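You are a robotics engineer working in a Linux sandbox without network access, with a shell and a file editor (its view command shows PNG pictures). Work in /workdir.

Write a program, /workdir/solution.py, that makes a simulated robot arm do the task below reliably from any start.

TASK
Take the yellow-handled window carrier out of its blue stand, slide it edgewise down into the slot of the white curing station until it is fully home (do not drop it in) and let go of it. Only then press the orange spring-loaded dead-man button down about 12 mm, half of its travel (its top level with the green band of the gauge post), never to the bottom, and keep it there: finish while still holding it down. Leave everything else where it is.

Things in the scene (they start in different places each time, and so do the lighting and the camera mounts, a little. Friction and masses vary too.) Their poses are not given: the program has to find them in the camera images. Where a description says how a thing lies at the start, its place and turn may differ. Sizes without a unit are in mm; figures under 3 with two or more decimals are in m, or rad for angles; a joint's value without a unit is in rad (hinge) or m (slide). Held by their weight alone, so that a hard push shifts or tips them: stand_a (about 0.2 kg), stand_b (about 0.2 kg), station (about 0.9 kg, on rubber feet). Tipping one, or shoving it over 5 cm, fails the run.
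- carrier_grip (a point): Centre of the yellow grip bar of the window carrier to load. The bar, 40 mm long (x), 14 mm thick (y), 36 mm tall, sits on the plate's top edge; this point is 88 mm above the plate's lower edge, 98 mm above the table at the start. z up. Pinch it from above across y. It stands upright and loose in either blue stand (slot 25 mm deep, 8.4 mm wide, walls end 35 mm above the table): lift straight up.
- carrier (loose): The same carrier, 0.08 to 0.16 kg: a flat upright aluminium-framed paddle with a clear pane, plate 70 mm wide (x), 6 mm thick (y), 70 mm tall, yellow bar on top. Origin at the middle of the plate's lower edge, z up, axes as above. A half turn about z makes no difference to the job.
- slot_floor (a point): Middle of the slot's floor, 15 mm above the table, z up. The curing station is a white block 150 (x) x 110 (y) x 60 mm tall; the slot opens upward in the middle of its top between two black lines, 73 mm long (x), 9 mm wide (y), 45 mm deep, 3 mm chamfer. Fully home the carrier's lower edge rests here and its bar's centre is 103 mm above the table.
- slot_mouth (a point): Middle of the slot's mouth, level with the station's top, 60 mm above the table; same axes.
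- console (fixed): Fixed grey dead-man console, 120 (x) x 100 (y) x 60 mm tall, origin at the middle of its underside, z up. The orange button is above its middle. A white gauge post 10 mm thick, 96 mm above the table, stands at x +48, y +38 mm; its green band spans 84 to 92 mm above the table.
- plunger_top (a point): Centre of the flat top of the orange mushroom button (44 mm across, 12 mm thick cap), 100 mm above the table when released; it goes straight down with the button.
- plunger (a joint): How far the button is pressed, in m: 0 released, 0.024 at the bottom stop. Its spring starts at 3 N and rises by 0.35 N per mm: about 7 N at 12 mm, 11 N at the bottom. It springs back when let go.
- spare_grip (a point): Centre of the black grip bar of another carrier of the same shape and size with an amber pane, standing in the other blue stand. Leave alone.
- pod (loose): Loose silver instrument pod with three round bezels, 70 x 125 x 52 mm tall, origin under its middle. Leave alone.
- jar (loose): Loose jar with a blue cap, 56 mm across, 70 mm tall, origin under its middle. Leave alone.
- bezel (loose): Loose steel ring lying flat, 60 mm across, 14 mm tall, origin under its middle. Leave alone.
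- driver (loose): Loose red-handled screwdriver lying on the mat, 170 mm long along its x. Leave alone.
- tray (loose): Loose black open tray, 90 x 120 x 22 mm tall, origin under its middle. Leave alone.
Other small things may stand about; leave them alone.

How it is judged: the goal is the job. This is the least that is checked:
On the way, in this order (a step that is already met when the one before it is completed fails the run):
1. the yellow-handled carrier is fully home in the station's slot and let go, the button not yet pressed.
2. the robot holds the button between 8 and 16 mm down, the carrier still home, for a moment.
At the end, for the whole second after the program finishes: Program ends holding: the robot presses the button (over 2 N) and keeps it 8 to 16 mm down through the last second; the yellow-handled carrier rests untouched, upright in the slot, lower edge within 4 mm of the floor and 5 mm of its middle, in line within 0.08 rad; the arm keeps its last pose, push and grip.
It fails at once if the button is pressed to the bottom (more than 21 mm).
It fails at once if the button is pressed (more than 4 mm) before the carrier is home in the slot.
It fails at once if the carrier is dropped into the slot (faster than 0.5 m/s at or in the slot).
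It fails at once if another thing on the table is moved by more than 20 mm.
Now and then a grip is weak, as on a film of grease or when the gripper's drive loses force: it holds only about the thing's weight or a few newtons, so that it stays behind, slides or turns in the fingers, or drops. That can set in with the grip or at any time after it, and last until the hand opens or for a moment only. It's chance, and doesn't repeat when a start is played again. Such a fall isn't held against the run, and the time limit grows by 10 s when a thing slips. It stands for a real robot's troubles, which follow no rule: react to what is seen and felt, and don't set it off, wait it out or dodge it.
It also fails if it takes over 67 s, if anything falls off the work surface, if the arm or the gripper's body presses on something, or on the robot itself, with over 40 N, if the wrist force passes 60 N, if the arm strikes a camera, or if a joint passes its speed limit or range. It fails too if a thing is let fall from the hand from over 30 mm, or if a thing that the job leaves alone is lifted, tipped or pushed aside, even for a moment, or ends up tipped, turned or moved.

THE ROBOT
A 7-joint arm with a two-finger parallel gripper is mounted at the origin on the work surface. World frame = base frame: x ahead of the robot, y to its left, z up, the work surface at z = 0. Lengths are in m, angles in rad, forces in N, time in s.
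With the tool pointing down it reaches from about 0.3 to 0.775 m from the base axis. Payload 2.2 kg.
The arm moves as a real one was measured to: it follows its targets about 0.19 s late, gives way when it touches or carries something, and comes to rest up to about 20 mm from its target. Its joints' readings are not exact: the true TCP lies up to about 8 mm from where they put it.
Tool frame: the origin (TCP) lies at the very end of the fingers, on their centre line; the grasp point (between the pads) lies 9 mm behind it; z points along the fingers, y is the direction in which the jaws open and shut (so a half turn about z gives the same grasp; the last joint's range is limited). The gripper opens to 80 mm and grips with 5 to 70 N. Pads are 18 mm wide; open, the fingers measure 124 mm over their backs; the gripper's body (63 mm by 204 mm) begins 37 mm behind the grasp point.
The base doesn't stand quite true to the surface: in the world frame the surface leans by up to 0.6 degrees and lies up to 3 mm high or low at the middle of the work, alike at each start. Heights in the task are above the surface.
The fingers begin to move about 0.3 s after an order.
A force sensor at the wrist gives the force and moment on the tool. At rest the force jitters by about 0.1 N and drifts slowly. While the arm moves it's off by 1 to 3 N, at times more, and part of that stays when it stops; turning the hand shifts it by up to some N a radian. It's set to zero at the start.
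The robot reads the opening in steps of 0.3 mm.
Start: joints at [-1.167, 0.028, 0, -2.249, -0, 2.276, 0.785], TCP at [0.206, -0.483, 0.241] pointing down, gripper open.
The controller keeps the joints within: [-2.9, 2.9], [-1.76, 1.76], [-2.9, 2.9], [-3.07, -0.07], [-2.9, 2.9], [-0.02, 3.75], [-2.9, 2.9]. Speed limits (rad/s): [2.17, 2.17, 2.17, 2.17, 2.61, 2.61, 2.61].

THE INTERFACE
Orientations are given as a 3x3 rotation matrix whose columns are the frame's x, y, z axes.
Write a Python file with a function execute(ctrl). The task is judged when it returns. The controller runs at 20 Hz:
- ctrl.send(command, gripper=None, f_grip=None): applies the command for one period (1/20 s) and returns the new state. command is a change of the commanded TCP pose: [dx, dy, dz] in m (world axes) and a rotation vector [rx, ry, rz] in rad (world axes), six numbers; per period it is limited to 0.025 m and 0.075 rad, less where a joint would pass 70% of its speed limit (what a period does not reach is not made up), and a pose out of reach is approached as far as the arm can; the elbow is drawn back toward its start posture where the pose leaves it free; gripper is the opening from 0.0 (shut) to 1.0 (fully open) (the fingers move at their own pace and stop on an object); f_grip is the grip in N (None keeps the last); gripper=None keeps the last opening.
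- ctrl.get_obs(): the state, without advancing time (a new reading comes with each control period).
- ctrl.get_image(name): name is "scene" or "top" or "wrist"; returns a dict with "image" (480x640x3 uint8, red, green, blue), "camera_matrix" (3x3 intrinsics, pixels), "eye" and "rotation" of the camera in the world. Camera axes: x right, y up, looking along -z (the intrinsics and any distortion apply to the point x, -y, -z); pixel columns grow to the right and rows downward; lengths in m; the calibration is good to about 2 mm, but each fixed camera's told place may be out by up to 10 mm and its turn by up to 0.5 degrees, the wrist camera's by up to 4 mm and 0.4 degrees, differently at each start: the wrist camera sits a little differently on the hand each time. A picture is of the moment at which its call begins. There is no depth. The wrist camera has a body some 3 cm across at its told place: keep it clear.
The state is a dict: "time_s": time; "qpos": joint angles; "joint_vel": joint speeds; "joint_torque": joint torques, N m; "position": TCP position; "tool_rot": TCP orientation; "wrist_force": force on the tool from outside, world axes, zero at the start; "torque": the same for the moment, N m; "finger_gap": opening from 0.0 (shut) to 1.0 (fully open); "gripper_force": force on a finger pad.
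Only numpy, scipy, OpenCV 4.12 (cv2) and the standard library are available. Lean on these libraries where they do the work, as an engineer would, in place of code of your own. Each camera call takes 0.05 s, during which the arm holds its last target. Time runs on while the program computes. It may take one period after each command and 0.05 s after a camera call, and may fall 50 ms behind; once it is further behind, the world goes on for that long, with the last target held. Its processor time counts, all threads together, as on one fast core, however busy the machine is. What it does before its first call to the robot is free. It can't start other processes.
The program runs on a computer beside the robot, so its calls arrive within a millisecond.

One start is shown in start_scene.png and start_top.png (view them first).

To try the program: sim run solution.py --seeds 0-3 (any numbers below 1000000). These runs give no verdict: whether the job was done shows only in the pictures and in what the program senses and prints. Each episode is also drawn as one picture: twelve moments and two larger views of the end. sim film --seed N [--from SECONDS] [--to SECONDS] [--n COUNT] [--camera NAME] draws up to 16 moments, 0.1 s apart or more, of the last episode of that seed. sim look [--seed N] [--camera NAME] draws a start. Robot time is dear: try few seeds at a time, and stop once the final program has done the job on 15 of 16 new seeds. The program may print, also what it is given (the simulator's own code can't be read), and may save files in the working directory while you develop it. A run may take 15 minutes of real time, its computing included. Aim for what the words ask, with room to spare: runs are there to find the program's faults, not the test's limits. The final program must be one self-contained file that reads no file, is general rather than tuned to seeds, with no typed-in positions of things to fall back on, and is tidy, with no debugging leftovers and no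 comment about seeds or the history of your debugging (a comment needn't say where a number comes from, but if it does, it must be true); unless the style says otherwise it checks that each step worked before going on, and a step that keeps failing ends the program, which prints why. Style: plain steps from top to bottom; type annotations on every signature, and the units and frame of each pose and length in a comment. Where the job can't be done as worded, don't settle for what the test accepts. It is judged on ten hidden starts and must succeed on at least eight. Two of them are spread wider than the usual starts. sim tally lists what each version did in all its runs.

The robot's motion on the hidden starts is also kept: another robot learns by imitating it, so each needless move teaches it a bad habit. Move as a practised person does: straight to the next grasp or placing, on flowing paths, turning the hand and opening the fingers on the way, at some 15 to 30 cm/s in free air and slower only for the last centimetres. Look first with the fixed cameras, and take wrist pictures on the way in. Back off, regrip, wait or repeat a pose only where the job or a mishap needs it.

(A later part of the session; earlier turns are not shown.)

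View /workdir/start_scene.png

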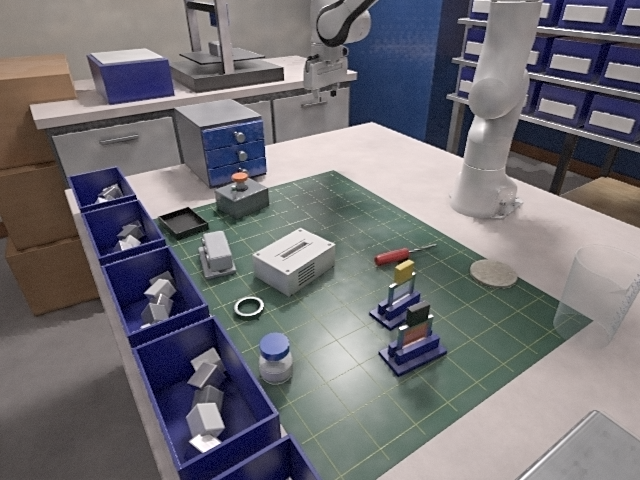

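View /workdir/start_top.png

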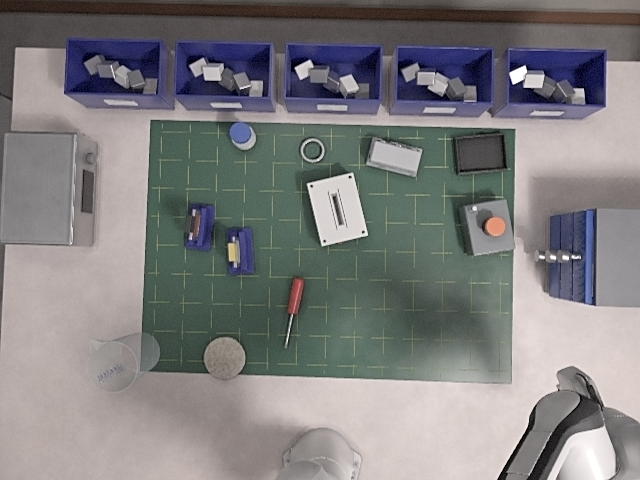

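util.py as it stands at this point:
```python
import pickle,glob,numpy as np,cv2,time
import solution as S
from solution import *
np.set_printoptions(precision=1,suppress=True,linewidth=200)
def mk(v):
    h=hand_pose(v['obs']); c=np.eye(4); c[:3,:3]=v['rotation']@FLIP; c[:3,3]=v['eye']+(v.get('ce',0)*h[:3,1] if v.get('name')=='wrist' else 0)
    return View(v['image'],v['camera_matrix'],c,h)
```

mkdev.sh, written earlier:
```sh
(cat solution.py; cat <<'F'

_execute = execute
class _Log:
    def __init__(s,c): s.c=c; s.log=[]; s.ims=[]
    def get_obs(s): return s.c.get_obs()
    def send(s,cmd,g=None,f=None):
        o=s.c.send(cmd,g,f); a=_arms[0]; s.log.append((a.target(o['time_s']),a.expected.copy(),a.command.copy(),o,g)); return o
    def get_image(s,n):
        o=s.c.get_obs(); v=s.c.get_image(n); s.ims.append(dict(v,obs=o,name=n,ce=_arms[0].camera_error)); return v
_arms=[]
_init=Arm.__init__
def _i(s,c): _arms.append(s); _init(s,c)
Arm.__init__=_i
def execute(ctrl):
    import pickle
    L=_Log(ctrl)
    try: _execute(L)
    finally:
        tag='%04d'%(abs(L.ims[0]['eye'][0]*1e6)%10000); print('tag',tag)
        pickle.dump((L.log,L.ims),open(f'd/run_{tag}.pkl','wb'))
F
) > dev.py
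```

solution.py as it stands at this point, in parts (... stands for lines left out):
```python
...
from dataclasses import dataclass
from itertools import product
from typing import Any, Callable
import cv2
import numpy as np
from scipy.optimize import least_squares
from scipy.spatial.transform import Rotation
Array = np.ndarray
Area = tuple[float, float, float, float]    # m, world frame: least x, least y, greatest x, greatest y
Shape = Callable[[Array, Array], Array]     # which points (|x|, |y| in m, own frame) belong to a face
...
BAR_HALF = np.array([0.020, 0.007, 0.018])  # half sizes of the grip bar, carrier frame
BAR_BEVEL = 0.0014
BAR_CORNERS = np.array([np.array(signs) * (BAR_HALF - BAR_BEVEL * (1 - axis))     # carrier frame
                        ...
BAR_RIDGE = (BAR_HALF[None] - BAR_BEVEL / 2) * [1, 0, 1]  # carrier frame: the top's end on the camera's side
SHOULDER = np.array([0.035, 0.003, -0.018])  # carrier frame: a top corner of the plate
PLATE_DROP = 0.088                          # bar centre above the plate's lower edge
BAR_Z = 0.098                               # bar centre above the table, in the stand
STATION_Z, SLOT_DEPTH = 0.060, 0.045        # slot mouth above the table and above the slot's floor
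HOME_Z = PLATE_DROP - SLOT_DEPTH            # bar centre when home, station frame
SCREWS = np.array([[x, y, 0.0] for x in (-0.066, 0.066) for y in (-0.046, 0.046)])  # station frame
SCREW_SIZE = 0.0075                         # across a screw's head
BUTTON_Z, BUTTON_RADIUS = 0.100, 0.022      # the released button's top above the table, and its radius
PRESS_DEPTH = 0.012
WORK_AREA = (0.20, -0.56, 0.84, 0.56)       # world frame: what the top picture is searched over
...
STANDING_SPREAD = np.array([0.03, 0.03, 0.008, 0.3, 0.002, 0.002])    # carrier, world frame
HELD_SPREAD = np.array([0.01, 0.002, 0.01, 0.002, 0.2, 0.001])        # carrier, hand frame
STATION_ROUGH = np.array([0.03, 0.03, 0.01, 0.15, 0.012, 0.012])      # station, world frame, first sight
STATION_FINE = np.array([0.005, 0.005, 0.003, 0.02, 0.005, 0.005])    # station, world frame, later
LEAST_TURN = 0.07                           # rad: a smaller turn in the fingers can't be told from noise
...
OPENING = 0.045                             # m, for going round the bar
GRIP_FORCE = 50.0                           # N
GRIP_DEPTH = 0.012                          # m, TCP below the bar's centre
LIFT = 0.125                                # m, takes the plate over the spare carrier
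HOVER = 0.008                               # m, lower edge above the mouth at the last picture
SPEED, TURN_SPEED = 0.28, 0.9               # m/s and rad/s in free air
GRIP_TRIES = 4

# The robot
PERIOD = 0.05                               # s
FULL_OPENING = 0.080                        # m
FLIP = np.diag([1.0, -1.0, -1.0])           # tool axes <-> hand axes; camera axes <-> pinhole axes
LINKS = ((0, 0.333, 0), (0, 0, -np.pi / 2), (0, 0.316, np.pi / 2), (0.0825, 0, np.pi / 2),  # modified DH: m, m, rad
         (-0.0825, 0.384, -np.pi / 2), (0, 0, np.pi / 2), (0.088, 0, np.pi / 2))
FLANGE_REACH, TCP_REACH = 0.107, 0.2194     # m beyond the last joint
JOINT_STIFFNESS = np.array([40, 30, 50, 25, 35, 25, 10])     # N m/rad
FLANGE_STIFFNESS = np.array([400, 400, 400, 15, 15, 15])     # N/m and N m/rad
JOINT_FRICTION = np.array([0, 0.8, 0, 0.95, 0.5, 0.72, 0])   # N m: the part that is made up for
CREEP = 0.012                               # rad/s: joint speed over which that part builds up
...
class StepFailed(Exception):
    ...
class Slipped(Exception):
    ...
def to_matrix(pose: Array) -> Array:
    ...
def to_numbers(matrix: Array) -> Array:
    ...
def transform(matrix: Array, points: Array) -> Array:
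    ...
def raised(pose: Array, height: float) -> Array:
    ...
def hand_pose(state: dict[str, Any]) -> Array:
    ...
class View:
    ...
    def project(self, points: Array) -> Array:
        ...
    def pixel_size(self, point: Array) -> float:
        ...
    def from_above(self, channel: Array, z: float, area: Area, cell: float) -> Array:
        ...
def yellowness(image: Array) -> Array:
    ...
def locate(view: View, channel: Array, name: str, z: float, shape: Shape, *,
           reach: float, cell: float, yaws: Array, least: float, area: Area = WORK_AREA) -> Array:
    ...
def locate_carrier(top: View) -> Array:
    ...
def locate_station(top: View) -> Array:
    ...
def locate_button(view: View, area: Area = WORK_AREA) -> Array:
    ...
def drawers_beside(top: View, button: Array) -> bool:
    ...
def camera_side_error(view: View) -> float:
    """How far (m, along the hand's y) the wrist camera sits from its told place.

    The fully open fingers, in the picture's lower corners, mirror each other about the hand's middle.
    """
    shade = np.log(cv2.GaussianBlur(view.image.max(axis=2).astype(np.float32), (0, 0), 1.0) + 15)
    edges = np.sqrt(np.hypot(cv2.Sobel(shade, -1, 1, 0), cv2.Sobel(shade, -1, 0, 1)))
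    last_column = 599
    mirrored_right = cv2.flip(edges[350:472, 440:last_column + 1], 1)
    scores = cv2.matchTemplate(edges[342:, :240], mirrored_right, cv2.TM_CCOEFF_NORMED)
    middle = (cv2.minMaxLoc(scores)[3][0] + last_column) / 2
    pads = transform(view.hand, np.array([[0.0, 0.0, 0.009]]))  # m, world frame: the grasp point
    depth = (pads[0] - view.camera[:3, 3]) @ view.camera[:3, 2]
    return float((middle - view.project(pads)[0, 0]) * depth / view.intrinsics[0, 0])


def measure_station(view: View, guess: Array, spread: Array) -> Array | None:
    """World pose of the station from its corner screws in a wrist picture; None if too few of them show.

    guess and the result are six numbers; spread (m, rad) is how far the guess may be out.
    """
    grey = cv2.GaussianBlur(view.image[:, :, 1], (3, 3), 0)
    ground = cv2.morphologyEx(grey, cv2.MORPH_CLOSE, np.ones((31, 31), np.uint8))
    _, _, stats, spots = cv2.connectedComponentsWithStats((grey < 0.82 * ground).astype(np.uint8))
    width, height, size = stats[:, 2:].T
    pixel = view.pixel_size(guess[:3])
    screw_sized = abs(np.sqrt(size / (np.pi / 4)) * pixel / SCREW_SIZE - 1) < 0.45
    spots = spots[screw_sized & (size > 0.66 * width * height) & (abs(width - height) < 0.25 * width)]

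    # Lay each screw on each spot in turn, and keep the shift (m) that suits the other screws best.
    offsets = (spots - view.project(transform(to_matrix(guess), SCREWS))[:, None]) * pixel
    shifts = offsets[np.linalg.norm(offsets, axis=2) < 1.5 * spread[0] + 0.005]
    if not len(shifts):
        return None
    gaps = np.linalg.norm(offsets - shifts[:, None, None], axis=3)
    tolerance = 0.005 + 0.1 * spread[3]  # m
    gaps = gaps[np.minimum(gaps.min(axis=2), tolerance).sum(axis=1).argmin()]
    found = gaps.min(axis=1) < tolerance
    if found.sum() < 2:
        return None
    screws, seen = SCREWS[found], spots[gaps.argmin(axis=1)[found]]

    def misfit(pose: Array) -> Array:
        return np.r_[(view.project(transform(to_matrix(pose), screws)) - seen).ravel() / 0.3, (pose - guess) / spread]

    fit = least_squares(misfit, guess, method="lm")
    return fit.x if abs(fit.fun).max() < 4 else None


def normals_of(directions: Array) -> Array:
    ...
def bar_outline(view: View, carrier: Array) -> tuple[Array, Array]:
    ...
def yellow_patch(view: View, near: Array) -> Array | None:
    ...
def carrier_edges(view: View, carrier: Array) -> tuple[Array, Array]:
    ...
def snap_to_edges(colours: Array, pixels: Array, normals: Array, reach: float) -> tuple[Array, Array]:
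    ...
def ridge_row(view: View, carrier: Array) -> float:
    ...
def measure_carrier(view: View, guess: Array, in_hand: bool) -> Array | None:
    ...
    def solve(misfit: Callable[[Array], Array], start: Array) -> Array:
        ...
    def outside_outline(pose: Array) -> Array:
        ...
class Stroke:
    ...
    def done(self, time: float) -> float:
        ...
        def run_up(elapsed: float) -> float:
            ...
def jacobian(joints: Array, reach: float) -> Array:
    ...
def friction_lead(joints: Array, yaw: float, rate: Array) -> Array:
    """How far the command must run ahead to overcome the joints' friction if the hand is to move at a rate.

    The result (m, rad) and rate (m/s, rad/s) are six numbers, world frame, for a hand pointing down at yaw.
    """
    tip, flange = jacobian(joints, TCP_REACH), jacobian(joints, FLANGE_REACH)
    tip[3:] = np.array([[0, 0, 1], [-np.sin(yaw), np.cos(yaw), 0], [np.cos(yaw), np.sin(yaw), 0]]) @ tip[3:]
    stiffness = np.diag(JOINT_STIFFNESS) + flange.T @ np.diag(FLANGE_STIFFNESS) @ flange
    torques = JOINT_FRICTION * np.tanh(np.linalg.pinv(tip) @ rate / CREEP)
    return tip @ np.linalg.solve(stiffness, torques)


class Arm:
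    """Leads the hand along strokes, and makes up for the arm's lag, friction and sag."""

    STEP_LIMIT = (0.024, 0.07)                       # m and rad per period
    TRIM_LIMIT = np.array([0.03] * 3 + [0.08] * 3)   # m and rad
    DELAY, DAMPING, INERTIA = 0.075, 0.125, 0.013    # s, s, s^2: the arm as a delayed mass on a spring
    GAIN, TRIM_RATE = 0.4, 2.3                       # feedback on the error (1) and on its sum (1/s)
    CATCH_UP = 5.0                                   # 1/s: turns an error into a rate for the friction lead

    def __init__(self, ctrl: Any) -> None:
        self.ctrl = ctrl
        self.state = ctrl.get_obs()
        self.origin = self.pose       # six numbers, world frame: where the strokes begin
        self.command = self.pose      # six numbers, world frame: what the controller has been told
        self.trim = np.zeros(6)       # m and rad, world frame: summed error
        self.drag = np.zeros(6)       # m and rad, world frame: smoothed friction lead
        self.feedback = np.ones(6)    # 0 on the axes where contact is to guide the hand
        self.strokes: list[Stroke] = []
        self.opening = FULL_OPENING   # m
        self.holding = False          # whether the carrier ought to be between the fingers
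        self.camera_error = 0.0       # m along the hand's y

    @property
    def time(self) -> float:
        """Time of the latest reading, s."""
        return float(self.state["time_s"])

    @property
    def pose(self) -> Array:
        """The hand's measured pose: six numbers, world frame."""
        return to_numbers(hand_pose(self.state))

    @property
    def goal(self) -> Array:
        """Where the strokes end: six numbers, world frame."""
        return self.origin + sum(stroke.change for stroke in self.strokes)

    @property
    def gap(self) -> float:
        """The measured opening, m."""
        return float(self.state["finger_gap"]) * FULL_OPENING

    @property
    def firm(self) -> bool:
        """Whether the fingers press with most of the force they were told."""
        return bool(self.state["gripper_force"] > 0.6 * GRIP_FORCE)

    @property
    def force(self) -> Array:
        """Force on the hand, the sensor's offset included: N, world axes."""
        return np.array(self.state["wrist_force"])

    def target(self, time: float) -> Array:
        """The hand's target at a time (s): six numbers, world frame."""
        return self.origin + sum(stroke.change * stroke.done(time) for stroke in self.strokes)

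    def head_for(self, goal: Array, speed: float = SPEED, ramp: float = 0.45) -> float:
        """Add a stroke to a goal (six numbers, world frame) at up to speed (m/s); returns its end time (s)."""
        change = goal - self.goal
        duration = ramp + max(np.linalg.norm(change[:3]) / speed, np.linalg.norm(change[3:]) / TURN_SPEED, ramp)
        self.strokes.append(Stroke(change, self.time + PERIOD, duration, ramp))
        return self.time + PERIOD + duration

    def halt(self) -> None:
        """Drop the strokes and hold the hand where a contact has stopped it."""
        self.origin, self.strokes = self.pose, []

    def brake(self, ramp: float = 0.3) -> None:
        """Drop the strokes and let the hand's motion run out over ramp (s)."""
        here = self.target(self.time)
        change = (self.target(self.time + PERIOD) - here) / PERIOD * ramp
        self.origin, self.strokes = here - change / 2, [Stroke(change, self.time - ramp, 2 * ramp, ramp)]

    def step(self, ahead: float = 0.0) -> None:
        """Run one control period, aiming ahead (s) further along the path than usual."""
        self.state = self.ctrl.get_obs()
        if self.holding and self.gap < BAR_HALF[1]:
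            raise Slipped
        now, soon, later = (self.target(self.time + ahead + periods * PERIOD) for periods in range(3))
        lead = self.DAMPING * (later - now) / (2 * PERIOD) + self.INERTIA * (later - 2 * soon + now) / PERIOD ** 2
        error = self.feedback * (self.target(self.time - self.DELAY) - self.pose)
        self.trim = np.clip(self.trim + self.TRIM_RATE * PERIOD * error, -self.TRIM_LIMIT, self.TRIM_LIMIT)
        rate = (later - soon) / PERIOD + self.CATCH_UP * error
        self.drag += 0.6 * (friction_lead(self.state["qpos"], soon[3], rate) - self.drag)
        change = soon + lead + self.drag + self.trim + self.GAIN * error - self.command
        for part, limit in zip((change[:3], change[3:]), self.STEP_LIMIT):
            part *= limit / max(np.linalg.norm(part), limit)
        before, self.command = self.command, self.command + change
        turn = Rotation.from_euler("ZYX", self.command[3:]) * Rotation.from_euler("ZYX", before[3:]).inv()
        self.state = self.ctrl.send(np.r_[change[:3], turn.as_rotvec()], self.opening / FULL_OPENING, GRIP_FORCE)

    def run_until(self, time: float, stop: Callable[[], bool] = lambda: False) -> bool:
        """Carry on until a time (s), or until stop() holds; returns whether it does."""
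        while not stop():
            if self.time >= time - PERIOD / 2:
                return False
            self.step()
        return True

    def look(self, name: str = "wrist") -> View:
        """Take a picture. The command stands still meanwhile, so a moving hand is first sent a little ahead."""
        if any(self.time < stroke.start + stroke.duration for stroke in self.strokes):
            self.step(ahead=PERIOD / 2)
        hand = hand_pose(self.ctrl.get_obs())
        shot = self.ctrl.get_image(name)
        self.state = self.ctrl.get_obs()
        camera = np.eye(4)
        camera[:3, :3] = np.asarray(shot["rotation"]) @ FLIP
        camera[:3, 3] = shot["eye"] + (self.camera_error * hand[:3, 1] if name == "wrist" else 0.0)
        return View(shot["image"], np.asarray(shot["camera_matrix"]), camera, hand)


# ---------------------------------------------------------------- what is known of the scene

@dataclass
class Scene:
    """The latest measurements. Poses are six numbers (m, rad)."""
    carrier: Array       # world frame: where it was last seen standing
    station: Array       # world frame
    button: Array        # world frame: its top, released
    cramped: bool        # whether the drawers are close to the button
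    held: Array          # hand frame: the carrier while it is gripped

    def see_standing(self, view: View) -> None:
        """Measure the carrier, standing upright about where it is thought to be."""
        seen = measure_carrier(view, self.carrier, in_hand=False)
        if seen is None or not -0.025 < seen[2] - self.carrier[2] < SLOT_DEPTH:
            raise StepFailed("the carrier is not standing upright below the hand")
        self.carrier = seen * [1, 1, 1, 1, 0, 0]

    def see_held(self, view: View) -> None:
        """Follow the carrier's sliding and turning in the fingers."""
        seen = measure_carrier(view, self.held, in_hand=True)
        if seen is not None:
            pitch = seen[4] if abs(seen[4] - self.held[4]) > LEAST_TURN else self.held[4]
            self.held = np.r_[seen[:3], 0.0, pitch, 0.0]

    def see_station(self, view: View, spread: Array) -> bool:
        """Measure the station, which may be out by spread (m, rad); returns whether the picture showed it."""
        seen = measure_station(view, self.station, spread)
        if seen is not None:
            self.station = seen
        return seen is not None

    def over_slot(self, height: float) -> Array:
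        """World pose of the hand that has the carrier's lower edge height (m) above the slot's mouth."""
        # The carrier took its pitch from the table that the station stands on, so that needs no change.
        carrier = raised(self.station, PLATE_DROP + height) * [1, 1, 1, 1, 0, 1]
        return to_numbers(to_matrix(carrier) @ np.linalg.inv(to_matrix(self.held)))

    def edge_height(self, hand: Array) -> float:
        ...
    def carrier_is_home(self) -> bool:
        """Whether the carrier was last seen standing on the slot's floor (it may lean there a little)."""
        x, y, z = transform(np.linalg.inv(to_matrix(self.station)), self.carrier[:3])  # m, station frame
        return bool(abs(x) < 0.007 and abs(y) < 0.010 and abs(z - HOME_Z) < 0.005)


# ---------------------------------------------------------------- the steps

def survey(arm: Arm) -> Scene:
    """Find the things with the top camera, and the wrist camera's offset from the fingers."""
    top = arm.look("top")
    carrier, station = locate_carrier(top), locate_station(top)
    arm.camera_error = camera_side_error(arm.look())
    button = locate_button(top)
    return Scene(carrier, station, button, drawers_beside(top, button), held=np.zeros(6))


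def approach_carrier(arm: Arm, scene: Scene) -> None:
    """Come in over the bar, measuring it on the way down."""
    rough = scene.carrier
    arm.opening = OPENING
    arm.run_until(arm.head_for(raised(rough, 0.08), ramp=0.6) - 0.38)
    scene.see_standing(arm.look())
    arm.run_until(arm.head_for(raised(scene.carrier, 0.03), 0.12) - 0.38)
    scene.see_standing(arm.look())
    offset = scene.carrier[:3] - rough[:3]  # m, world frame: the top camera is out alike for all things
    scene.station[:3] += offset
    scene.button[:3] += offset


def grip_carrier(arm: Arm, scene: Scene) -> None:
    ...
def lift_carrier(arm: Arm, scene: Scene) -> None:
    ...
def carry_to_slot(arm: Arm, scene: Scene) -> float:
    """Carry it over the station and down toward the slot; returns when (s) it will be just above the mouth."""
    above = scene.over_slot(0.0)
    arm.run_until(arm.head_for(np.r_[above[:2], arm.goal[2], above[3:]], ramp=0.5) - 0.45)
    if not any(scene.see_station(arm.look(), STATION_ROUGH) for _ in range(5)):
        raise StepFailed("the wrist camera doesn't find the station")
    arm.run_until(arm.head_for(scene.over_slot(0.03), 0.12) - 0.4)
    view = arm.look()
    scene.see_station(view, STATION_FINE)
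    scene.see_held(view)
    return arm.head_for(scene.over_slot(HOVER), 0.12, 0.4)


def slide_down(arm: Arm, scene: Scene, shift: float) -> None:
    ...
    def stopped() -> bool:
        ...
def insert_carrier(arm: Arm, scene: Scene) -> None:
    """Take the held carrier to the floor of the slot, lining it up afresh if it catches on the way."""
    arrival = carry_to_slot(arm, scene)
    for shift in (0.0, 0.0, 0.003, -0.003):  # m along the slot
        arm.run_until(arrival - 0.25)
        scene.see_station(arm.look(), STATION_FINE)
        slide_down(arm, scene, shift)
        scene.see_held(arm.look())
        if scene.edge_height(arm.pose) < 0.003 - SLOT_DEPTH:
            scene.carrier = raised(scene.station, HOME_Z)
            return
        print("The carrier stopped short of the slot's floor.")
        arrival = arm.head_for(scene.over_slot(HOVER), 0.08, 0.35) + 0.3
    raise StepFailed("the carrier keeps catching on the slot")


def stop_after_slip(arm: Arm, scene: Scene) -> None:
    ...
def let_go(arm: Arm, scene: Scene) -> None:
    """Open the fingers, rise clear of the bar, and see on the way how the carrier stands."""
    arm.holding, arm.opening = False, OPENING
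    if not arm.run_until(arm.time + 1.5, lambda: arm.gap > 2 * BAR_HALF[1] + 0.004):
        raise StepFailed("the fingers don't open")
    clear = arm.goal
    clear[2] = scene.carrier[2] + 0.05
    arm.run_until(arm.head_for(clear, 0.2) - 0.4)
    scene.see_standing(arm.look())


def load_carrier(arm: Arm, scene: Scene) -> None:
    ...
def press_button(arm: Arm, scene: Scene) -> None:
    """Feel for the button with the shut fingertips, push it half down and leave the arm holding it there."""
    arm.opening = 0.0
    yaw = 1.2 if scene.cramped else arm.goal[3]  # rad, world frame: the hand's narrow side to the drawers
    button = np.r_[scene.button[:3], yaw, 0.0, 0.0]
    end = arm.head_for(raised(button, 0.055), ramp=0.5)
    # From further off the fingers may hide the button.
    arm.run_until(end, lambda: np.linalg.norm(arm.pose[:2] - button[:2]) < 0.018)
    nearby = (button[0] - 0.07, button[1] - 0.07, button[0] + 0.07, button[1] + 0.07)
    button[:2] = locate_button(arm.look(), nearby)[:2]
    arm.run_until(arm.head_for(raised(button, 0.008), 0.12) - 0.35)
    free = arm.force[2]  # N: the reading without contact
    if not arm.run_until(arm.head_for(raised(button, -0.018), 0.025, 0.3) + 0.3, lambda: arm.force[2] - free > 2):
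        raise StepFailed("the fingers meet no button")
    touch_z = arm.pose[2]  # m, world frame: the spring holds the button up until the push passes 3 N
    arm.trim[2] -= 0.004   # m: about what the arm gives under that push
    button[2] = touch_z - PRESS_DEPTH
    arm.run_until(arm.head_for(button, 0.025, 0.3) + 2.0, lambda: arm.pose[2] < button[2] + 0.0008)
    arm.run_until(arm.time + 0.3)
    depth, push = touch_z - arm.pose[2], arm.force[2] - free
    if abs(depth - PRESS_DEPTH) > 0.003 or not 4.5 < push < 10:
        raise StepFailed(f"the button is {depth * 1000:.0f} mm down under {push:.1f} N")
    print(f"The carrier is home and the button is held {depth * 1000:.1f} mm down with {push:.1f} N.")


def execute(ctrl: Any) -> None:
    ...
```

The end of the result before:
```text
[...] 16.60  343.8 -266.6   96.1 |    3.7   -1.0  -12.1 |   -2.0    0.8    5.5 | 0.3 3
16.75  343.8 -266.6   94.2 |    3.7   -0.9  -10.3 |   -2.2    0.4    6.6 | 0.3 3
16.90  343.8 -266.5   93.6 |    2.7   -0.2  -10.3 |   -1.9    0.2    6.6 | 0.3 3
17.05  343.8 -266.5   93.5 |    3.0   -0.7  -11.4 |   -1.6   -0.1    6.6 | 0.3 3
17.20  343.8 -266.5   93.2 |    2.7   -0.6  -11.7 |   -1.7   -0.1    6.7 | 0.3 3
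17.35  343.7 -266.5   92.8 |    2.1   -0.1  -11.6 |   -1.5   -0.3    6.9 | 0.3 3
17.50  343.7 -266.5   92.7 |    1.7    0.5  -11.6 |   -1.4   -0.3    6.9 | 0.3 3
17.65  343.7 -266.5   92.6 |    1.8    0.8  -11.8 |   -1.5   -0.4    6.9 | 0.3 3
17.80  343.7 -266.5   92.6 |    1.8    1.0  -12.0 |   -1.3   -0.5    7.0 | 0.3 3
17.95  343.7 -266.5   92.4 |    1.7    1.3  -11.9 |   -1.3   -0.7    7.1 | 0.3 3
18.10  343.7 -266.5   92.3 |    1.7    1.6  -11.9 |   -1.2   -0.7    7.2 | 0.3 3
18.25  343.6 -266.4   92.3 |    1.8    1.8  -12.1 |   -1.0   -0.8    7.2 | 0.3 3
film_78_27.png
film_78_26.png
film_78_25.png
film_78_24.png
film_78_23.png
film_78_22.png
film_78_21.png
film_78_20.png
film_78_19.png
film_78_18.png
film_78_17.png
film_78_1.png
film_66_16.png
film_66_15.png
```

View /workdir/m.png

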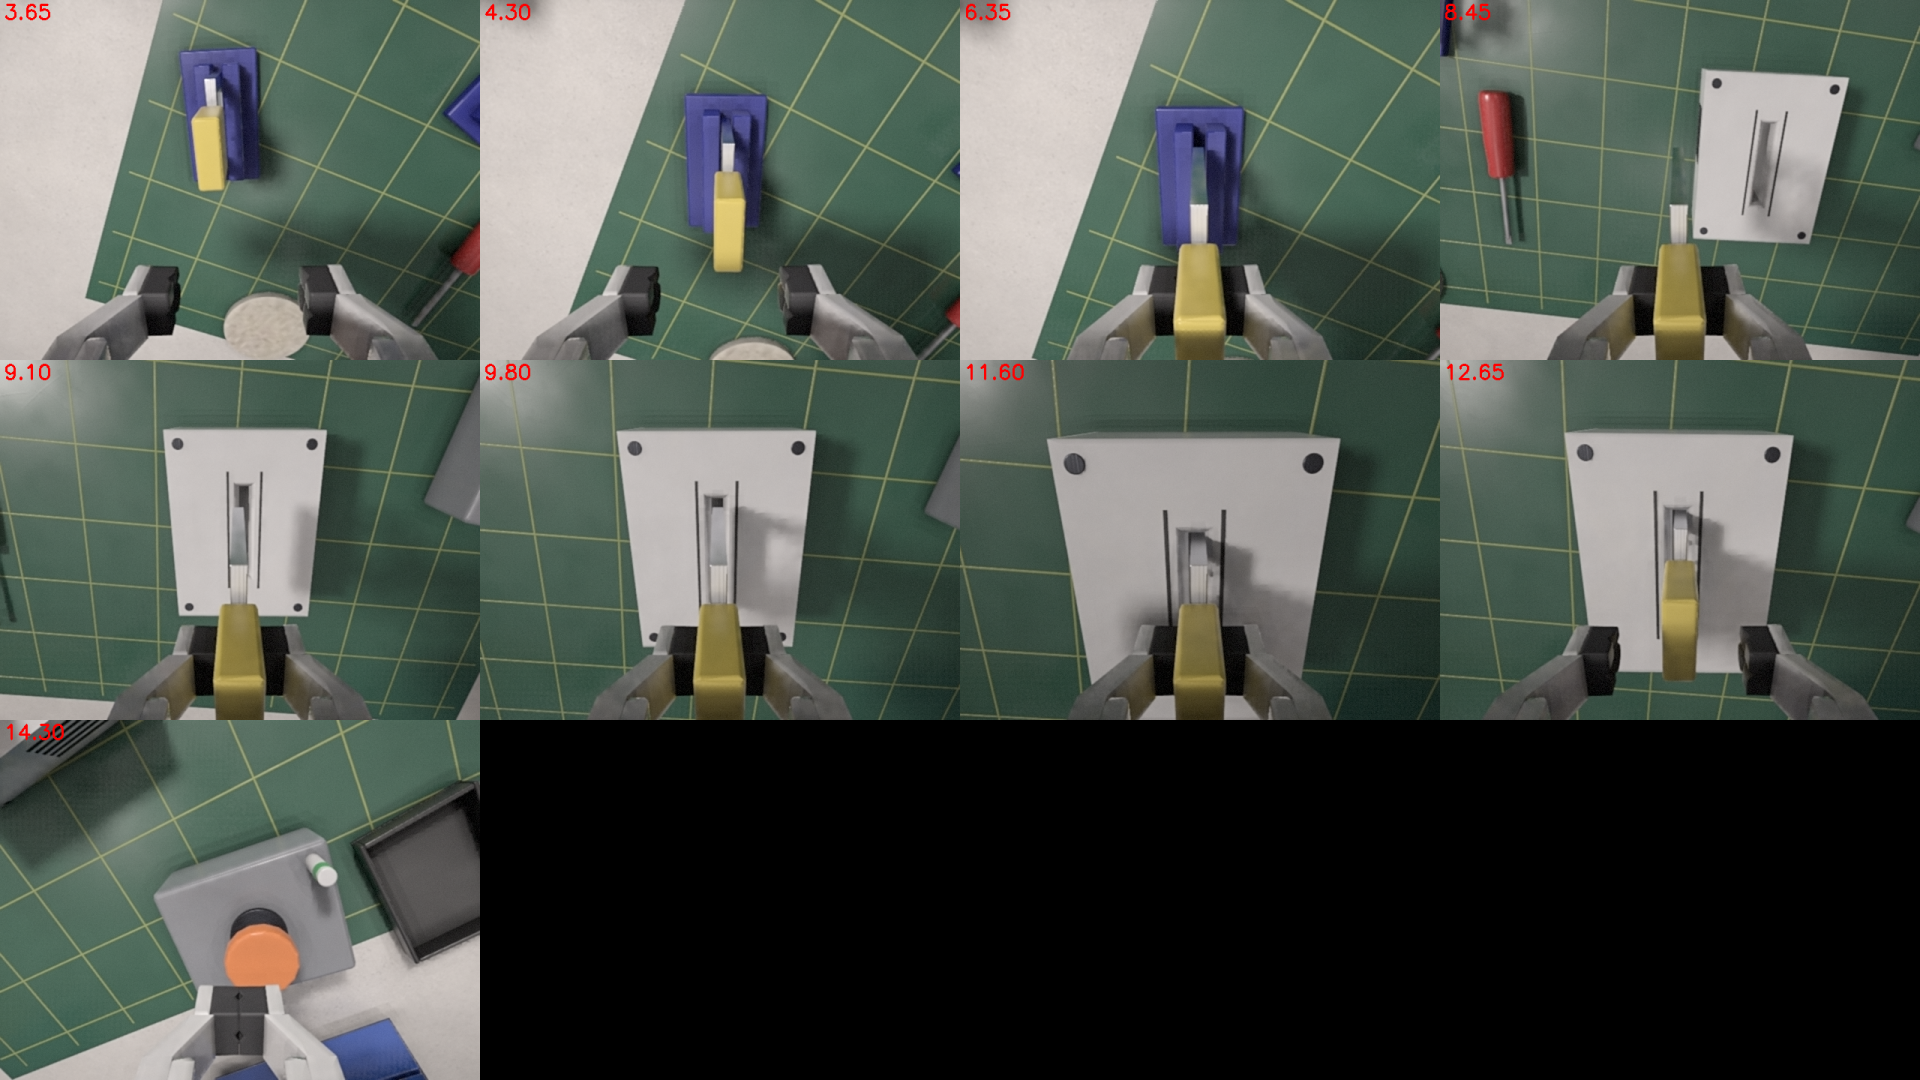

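```bash
cd /workdir; cat > t5.py <<'E'
from util import *
A=[]
for f in sorted(glob.glob('d/run_*')):
    log,ims=pickle.load(open(f,'rb')); top=mk(ims[0])
    c=locate_carrier(top); s=locate_station(top); b=locate_button(top)
    g=[l for l in log if l[3]['gripper_force']>30][0][3]['position']
    ins=min([l for l in log if .16<l[3]['finger_gap']<.19 and np.linalg.norm(l[3]['position'][:2]-s[:2])<.04],key=lambda l:l[3]['position'][2])[3]['position']
    e=log[-1][3]['position']; A.append(np.r_[g[:2]-c[:2],ins[:2]-s[:2],e[:2]-b[:2]]*1000); print(f[-8:-4],A[-1])
A=np.array(A); r=lambda x:np.sqrt((x**2).mean(0)); print(r(A), r(A[:,2:4]-A[:,:2]), r(A[:,4:]-A[:,:2]), r(A[:,4:]-A[:,2:4]))
E
python3 t5.py
```

View /workdir/pics/film_78_25.png

```text
0326 [ 9.2 10.5  9.9  7.   6.3  0.7]
0478 [ 4.7 11.6  8.8  5.7  4.   4. ]
0557 [ -1.3  -0.8   0.4 -10.5  -5.  -15.5]
0660 [ 19.2  -6.9  20.  -12.1  14.7 -12.2]
1406 [ 9.1  8.2 12.1  0.9  7.6 -2.4]
2171 [ 2.7  4.5  7.4  1.3  4.6 -3. ]
2443 [  0.3   3.9   7.1  -3.6   7.6 -10.6]
2923 [ 10.8  -6.2  12.7  -8.5  10.8 -21.4]
3000 [ 7.8 15.5  9.8  8.6  8.8  2.1]
4660 [ 6.3  0.8  5.7 -2.4  3.3 -8.9]
4808 [ 7.8  4.5 11.6 -0.1 19.6 -4.9]
4900 [ 6.5  7.2 11.4  2.3 11.1 -3.7]
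5094 [ 14.2  -2.4  18.5 -12.4  15.  -11.3]
5275 [-5.8  4.4 -0.4 -2.1 -2.8 -3.9]
5565 [  6.7  -1.8   6.2  -6.4   4.9 -10.7]
6688 [-2.1 -8.6  1.  -8.8 -0.3 -8.1]
6712 [ 4.   6.3  9.9  2.9  7.  -0.4]
6768 [  0.3   5.6   3.5  -3.   -1.5 -11.4]
6859 [2.3 9.9 6.9 4.5 1.2 0.4]
7246 [ 7.6 10.1  5.9  9.5  5.5  4.4]
7537 [ 4.8 14.9  7.7 11.4  5.5  7.2]
7597 [-0.8  8.9 -0.9  5.8 -0.7  3.6]
7908 [11.9  3.8 13.9 -4.6 18.7 -7.7]
7914 [-9.6  1.5 -4.7 -2.7 -5.1 -3.6]
7935 [-9.3  0.1 -6.1 -4.7 -0.7 -9.2]
8630 [ 8.5 10.5  7.9  2.5  5.6 -0.3]
9284 [-4.9  0.1  0.9 -4.9 -3.1 -9.1]
9848 [13.9  5.4 17.9  0.9 11.2 -3.8]
[8.2 7.5 9.7 6.4 8.6 8.3] [3.6 5.7] [ 4.1 10. ] [3.8 5. ]
```

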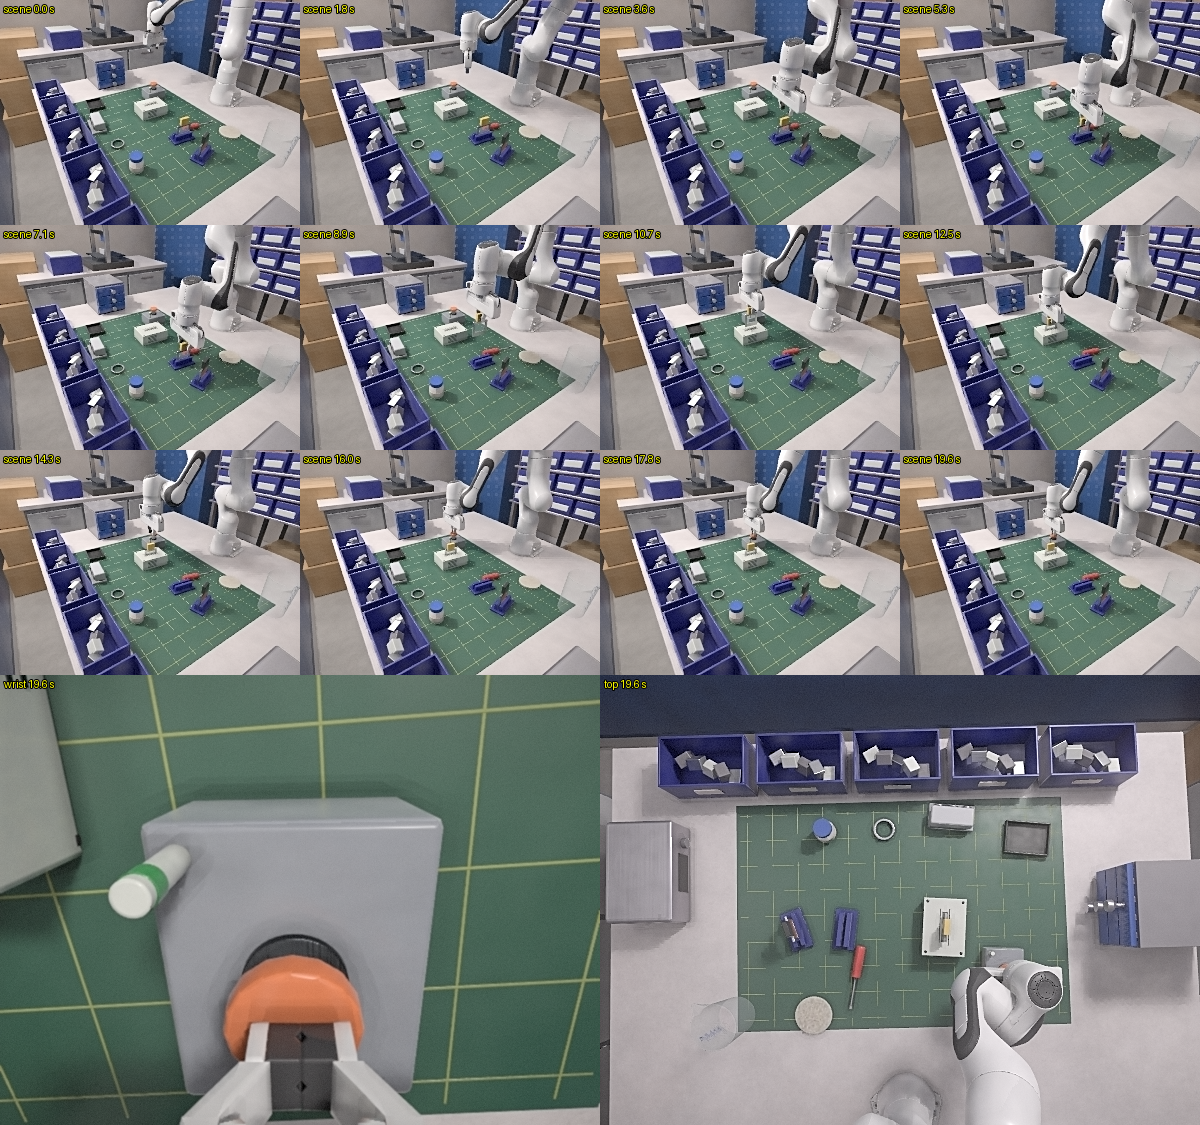

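```bash
cd /workdir; python3 - <<'E'
s=open('solution.py').read()
def rep(a,b):
    global s
    assert s.count(a)==1,a
    s=s.replace(a,b)
rep('''    width, height, size = stats[:, 2:].T
''','''    _, top, width, height, size = stats.T
''')
rep('''    spots = spots[screw_sized & (size > 0.66 * width * height) & (abs(width - height) < 0.25 * width)]
''','''    is_round = (size > 0.66 * width * height) & (abs(width - height) < 0.25 * width)
    spots = spots[screw_sized & is_round & (top + height < FINGER_ROW)]
''')
rep("edges[350:472, 440:last_column + 1]","edges[FINGER_ROW:-8, 440:last_column + 1]")
rep("edges[342:, :240]","edges[FINGER_ROW - 8:, :240]")
rep('''FLIP = np.diag''','''FINGER_ROW = 350                            # the fingers show below about this row of a wrist picture
FLIP = np.diag''')
rep('''    button: Array        # world frame: its top, released
''','''    to_button: Array     # m, world axes: from the station's origin to the released button's top
''')
a=s.index("    def see_standing"); b=s.index("    def see_held")
s=s[:a]+'''    def sight_carrier(self, view: View) -> bool:
        """Place the standing carrier by its direction alone, since a fast hand's picture blurs its size."""
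        seen, eye = measure_carrier(view, self.carrier, in_hand=False), view.camera[:3, 3]
        if seen is None:
            return False
        sight = (seen[:3] - eye) * (self.carrier[2] - eye[2]) / (seen[2] - eye[2])  # m, world axes
        self.carrier = np.r_[eye + sight, seen[3], 0.0, 0.0]
        return True

    def see_standing(self, view: View) -> bool:
        """Measure the carrier; returns whether it stands upright at about the height it is thought to have."""
        seen = measure_carrier(view, self.carrier, in_hand=False)
        if seen is None or not -0.025 < seen[2] - self.carrier[2] < SLOT_DEPTH:
            return False
        self.carrier = seen * [1, 1, 1, 1, 0, 0]
        return True

'''+s[b:]
rep('''    def see_station(self, view: View, spread: Array) -> bool:''','''    def see_station(self, view: View, spread: Array = STATION_ROUGH) -> bool:''')
rep('''    def over_slot(self''','''    def see_both(self, view: View) -> None:
        """Bring the held carrier and the slot up to date from one picture, so the camera's errors cancel."""
        self.see_station(view, STATION_FINE)
        self.see_held(view)

    def over_slot(self''')
rep("abs(z - HOME_Z) < 0.005","z < HOME_Z + 0.005")
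rep('''def survey(''','''def look_for(arm: Arm, see: Callable[[View], bool], what: str) -> None:
    """Take a wrist picture, and a few more if see() doesn't find what it is after."""
    if not any(see(arm.look()) for _ in range(6)):
        raise StepFailed(f"the wrist camera doesn't find {what}")


def survey(''')
rep("Scene(carrier, station, button, drawers","Scene(carrier, station, button[:3] - station[:3], drawers")
rep('''    scene.see_standing(arm.look())
    arm.run_until(arm.head_for(raised(scene.carrier, 0.03), 0.12) - 0.38)
    scene.see_standing(arm.look())
    offset = scene.carrier[:3] - rough[:3]  # m, world frame: the top camera is out alike for all things
    scene.station[:3] += offset
    scene.button[:3] += offset
''','''    look_for(arm, scene.sight_carrier, "the carrier")
    arm.run_until(arm.head_for(raised(scene.carrier, 0.035), 0.12) - 0.38)
    look_for(arm, scene.see_standing, "the carrier standing upright")
    scene.station[:3] += scene.carrier[:3] - rough[:3]  # the top camera is out by much the same for both
''')
rep('''    if not any(scene.see_station(arm.look(), STATION_ROUGH) for _ in range(5)):
        raise StepFailed("the wrist camera doesn't find the station")
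''','''    look_for(arm, scene.see_station, "the station")
''')
rep('''    view = arm.look()
    scene.see_station(view, STATION_FINE)
    scene.see_held(view)
''','''    scene.see_both(arm.look())
''')
rep("        scene.see_station(arm.look(), STATION_FINE)\n","        scene.see_both(arm.look())\n")
rep('''    clear = arm.goal
    clear[2] = scene.carrier[2] + 0.05
    arm.run_until(arm.head_for(clear, 0.2) - 0.4)
    scene.see_standing(arm.look())
''','''    arm.run_until(arm.head_for(raised(scene.carrier, 0.05), 0.2) - 0.4)
    look_for(arm, scene.see_standing, "the carrier upright in its stand or in the slot")
''')
rep("yaw = 1.2 if","yaw = 1.45 if")
rep("np.r_[scene.button[:3], yaw, 0.0, 0.0]","np.r_[scene.station[:3] + scene.to_button, yaw, 0.0, 0.0]  # world frame")
rep('''    arm.trim[2] -= 0.004   # m: about what the arm gives under that push
    button[2] = touch_z - PRESS_DEPTH
    arm.run_until(arm.head_for(button, 0.025, 0.3) + 2.0, lambda: arm.pose[2] < button[2] + 0.0008)
    arm.run_until(arm.time + 0.3)
''','''    arm.trim[2] -= 0.004   # m: about what the arm gives under that push
    button[2] = touch_z - PRESS_DEPTH - 0.0025  # aimed beyond, as the spring keeps the hand behind its target
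    end = arm.head_for(button, 0.025, 0.3)
    arm.run_until(end + 2.0, lambda: touch_z - arm.pose[2] > PRESS_DEPTH - 0.0005)
    arm.halt()
    arm.run_until(arm.time + 0.3)
''')
open('solution.py','w').write(s)
E
sh mkdev.sh
cp dev.py f1.py; cat >> f1.py <<'E'

# injected: first grip stays behind unnoticed by force; first insertion is 6 mm off sideways
_s=_Log.send; _f={'z':None,'done':False,'n':0}
def _fake(o):
    if _f['z'] is not None and not _f['done']: return dict(o,finger_gap=.17,gripper_force=50.)
    return o
def _send(s,cmd,g=None,f=None):
    a=_arms[0]
    if a.holding and _f['z'] is None: _f['z']=a.pose[2]
    if _f['z'] is not None and not _f['done']:
        g=.25
        if a.pose[2]>_f['z']+.03: _f['done']=True
    return _fake(_s(s,cmd,g,f))
_Log.send=_send
_Log.get_obs=lambda s:_fake(s.c.get_obs())
_l=lift_carrier
def lift_carrier(arm,sc):
    if not _f['done']: arm.run_until(arm.time+.5)
    _l(arm,sc)
_sd2=slide_down
def slide_down(arm,sc,sh):
    _f['n']+=1
    if _f['n']==1: sc.station=sc.station+[0,.006,0,0,0,0]
    _sd2(arm,sc,sh)
E
sim run f1.py --seeds 28-29 | grep -v -e printed; sim run dev.py --seeds 24,30-34 2>&1 | grep -v -e drawn -e printed
```

```text
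seed 28: ran (24.35 s)
  peaks (forces smoothed over 0.04 s; joint_speed as a share of its limit): {'wrist_N': 16.34, 'joint_speed': 0.46}
    6.25 carrier True [ -1.7   0.5 -42.2   1.1 -33.5   0.1] 0
    The grip on the carrier slipped.
       rel [159.8 110.7  37.6] False
    11.10 no station
    13.45 mouth [ 0.2 -5.2] maxF [2.  0.7 9.6] [-2.7  0.2 12.8] h -0.7
    The carrier stopped short of the slot's floor.
    15.20 mouth [-0.3  4.6] maxF [2.  0.3 9. ] [-2.9  0.2 12.2] h -0.6
    The carrier stopped short of the slot's floor.
    17.90 mouth [1.4 0.2] maxF [1.1 0.5 0.8] [-5.   0.4  8. ] h -45.4
       rel [ 1.3 -0.2 43. ] False
    The carrier is home and the button is held 12.4 mm down with 7.5 N.
    tag 4666
seed 29: ran (23.7 s, 0.05 s of it while the program computed)
  peaks (forces smoothed over 0.04 s; joint_speed as a share of its limit): {'wrist_N': 15.53, 'joint_speed': 0.33}
    6.60 carrier True [  0.4  -0.8 -37.1  -0.3 -37.2  -0.3] 0
    The grip on the carrier slipped.
       rel [ 76.1 359.1  37.8] False
    10.55 carrier True [ -2.7   0.2  -1.3   0.2 -21.5   0. ] 50
    14.30 mouth [-0.  -1.6] maxF [ 1.9  0.7 10.2] [-2.6 -0.1 13.1] h -0.6
    The carrier stopped short of the slot's floor.
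    17.40 mouth [-1.6  1.4] maxF [0.6 0.6 3.6] [-0.1  0.4  4.1] h -45.8
       rel [ 0.7  0.1 45. ] False
    The carrier is home and the button is held 12.0 mm down with 7.2 N.
    tag 2660
seed 28 drawn, picture: /workdir/pics/film_80_28.png
seed 29 drawn, picture: /workdir/pics/film_80_29.png
2 run
seed 24: ran (18.5 s, 0.05 s of it while the program computed)
  peaks (forces smoothed over 0.04 s; joint_speed as a share of its limit): {'wrist_N': 7.36, 'joint_speed': 0.44}
    11.70 mouth [ 0.2 -0.3] maxF [0.6 0.5 3.1] [-0.9  0.1  5.1] h -44.8
       rel [-0.7 -1.2 41.2] True
    The carrier is home and the button is held 12.2 mm down with 6.9 N.
    tag 5094
seed 30: ran (17.0 s, 0.05 s of it while the program computed)
  peaks (forces smoothed over 0.04 s; joint_speed as a share of its limit): {'wrist_N': 7.53, 'joint_speed': 0.47}
    9.80 mouth [ 0.3 -0.3] maxF [0.8 0.5 3.9] [-0.6 -0.1  4.4] h -45.9
    9.85 carrier True [  0.3   0.    0.6   1.2 -46.5   2.3] 50
       rel [ 0.4  0.1 42.5] True
    The carrier is home and the button is held 12.1 mm down with 7.1 N.
    tag 5851
seed 31: ran (19.85 s, 0.05 s of it while the program computed)
  peaks (forces smoothed over 0.04 s; joint_speed as a share of its limit): {'wrist_N': 15.37, 'joint_speed': 0.45}
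    10.70 mouth [0.7 0.1] maxF [2.2 0.9 9.4] [-2.6  0.5 12.4] h -2.3
    The carrier stopped short of the slot's floor.
    13.80 mouth [-0.9 -0.2] maxF [2.4 0.9 3.3] [-0.7  0.6  3.3] h -48.0
    13.85 carrier True [  0.8  -0.2   1.6  -0.5 -67.7  -0.3] 50
       rel [-1.1 -0.8 39.9] False
    The carrier is home and the button is held 12.4 mm down with 7.4 N.
    tag 8592
seed 32: ran (18.41 s, 0.06 s of it while the program computed)
  peaks (forces smoothed over 0.04 s; joint_speed as a share of its limit): {'wrist_N': 7.49, 'joint_speed': 0.43}
    11.36 mouth [0.  0.2] maxF [0.5 0.5 1.3] [-0.5  0.3  5.5] h -45.2
       rel [ 0.3  3.4 44.9] True
    The carrier is home and the button is held 12.3 mm down with 7.2 N.
    tag 0863
seed 33: ran (17.8 s, 0.05 s of it while the program computed)
  peaks (forces smoothed over 0.04 s; joint_speed as a share of its limit): {'wrist_N': 7.77, 'joint_speed': 0.39}
    6.35 carrier True [  0.   -0.2   7.9   0.1 -55.1   0. ] 50
    11.10 mouth [ 0.7 -0.9] maxF [1.1 1.3 3.8] [-1.2  0.9  4.2] h -45.7
       rel [-1.1 -0.  41.2] False
    The carrier is home and the button is held 12.3 mm down with 7.7 N.
    tag 5703
seed 34: ran (17.7 s, 0.05 s of it while the program computed)
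  peaks (forces smoothed over 0.04 s; joint_speed as a share of its limit): {'wrist_N': 7.85, 'joint_speed': 0.46}
    10.55 mouth [ 0.3 -0.5] maxF [0.9 0.6 3.7] [-0.2  0.1  4.2] h -45.6
       rel [ 0.4 -0.5 42.3] True
    The carrier is home and the button is held 12.1 mm down with 6.9 N.
    tag 2185
6 run
```

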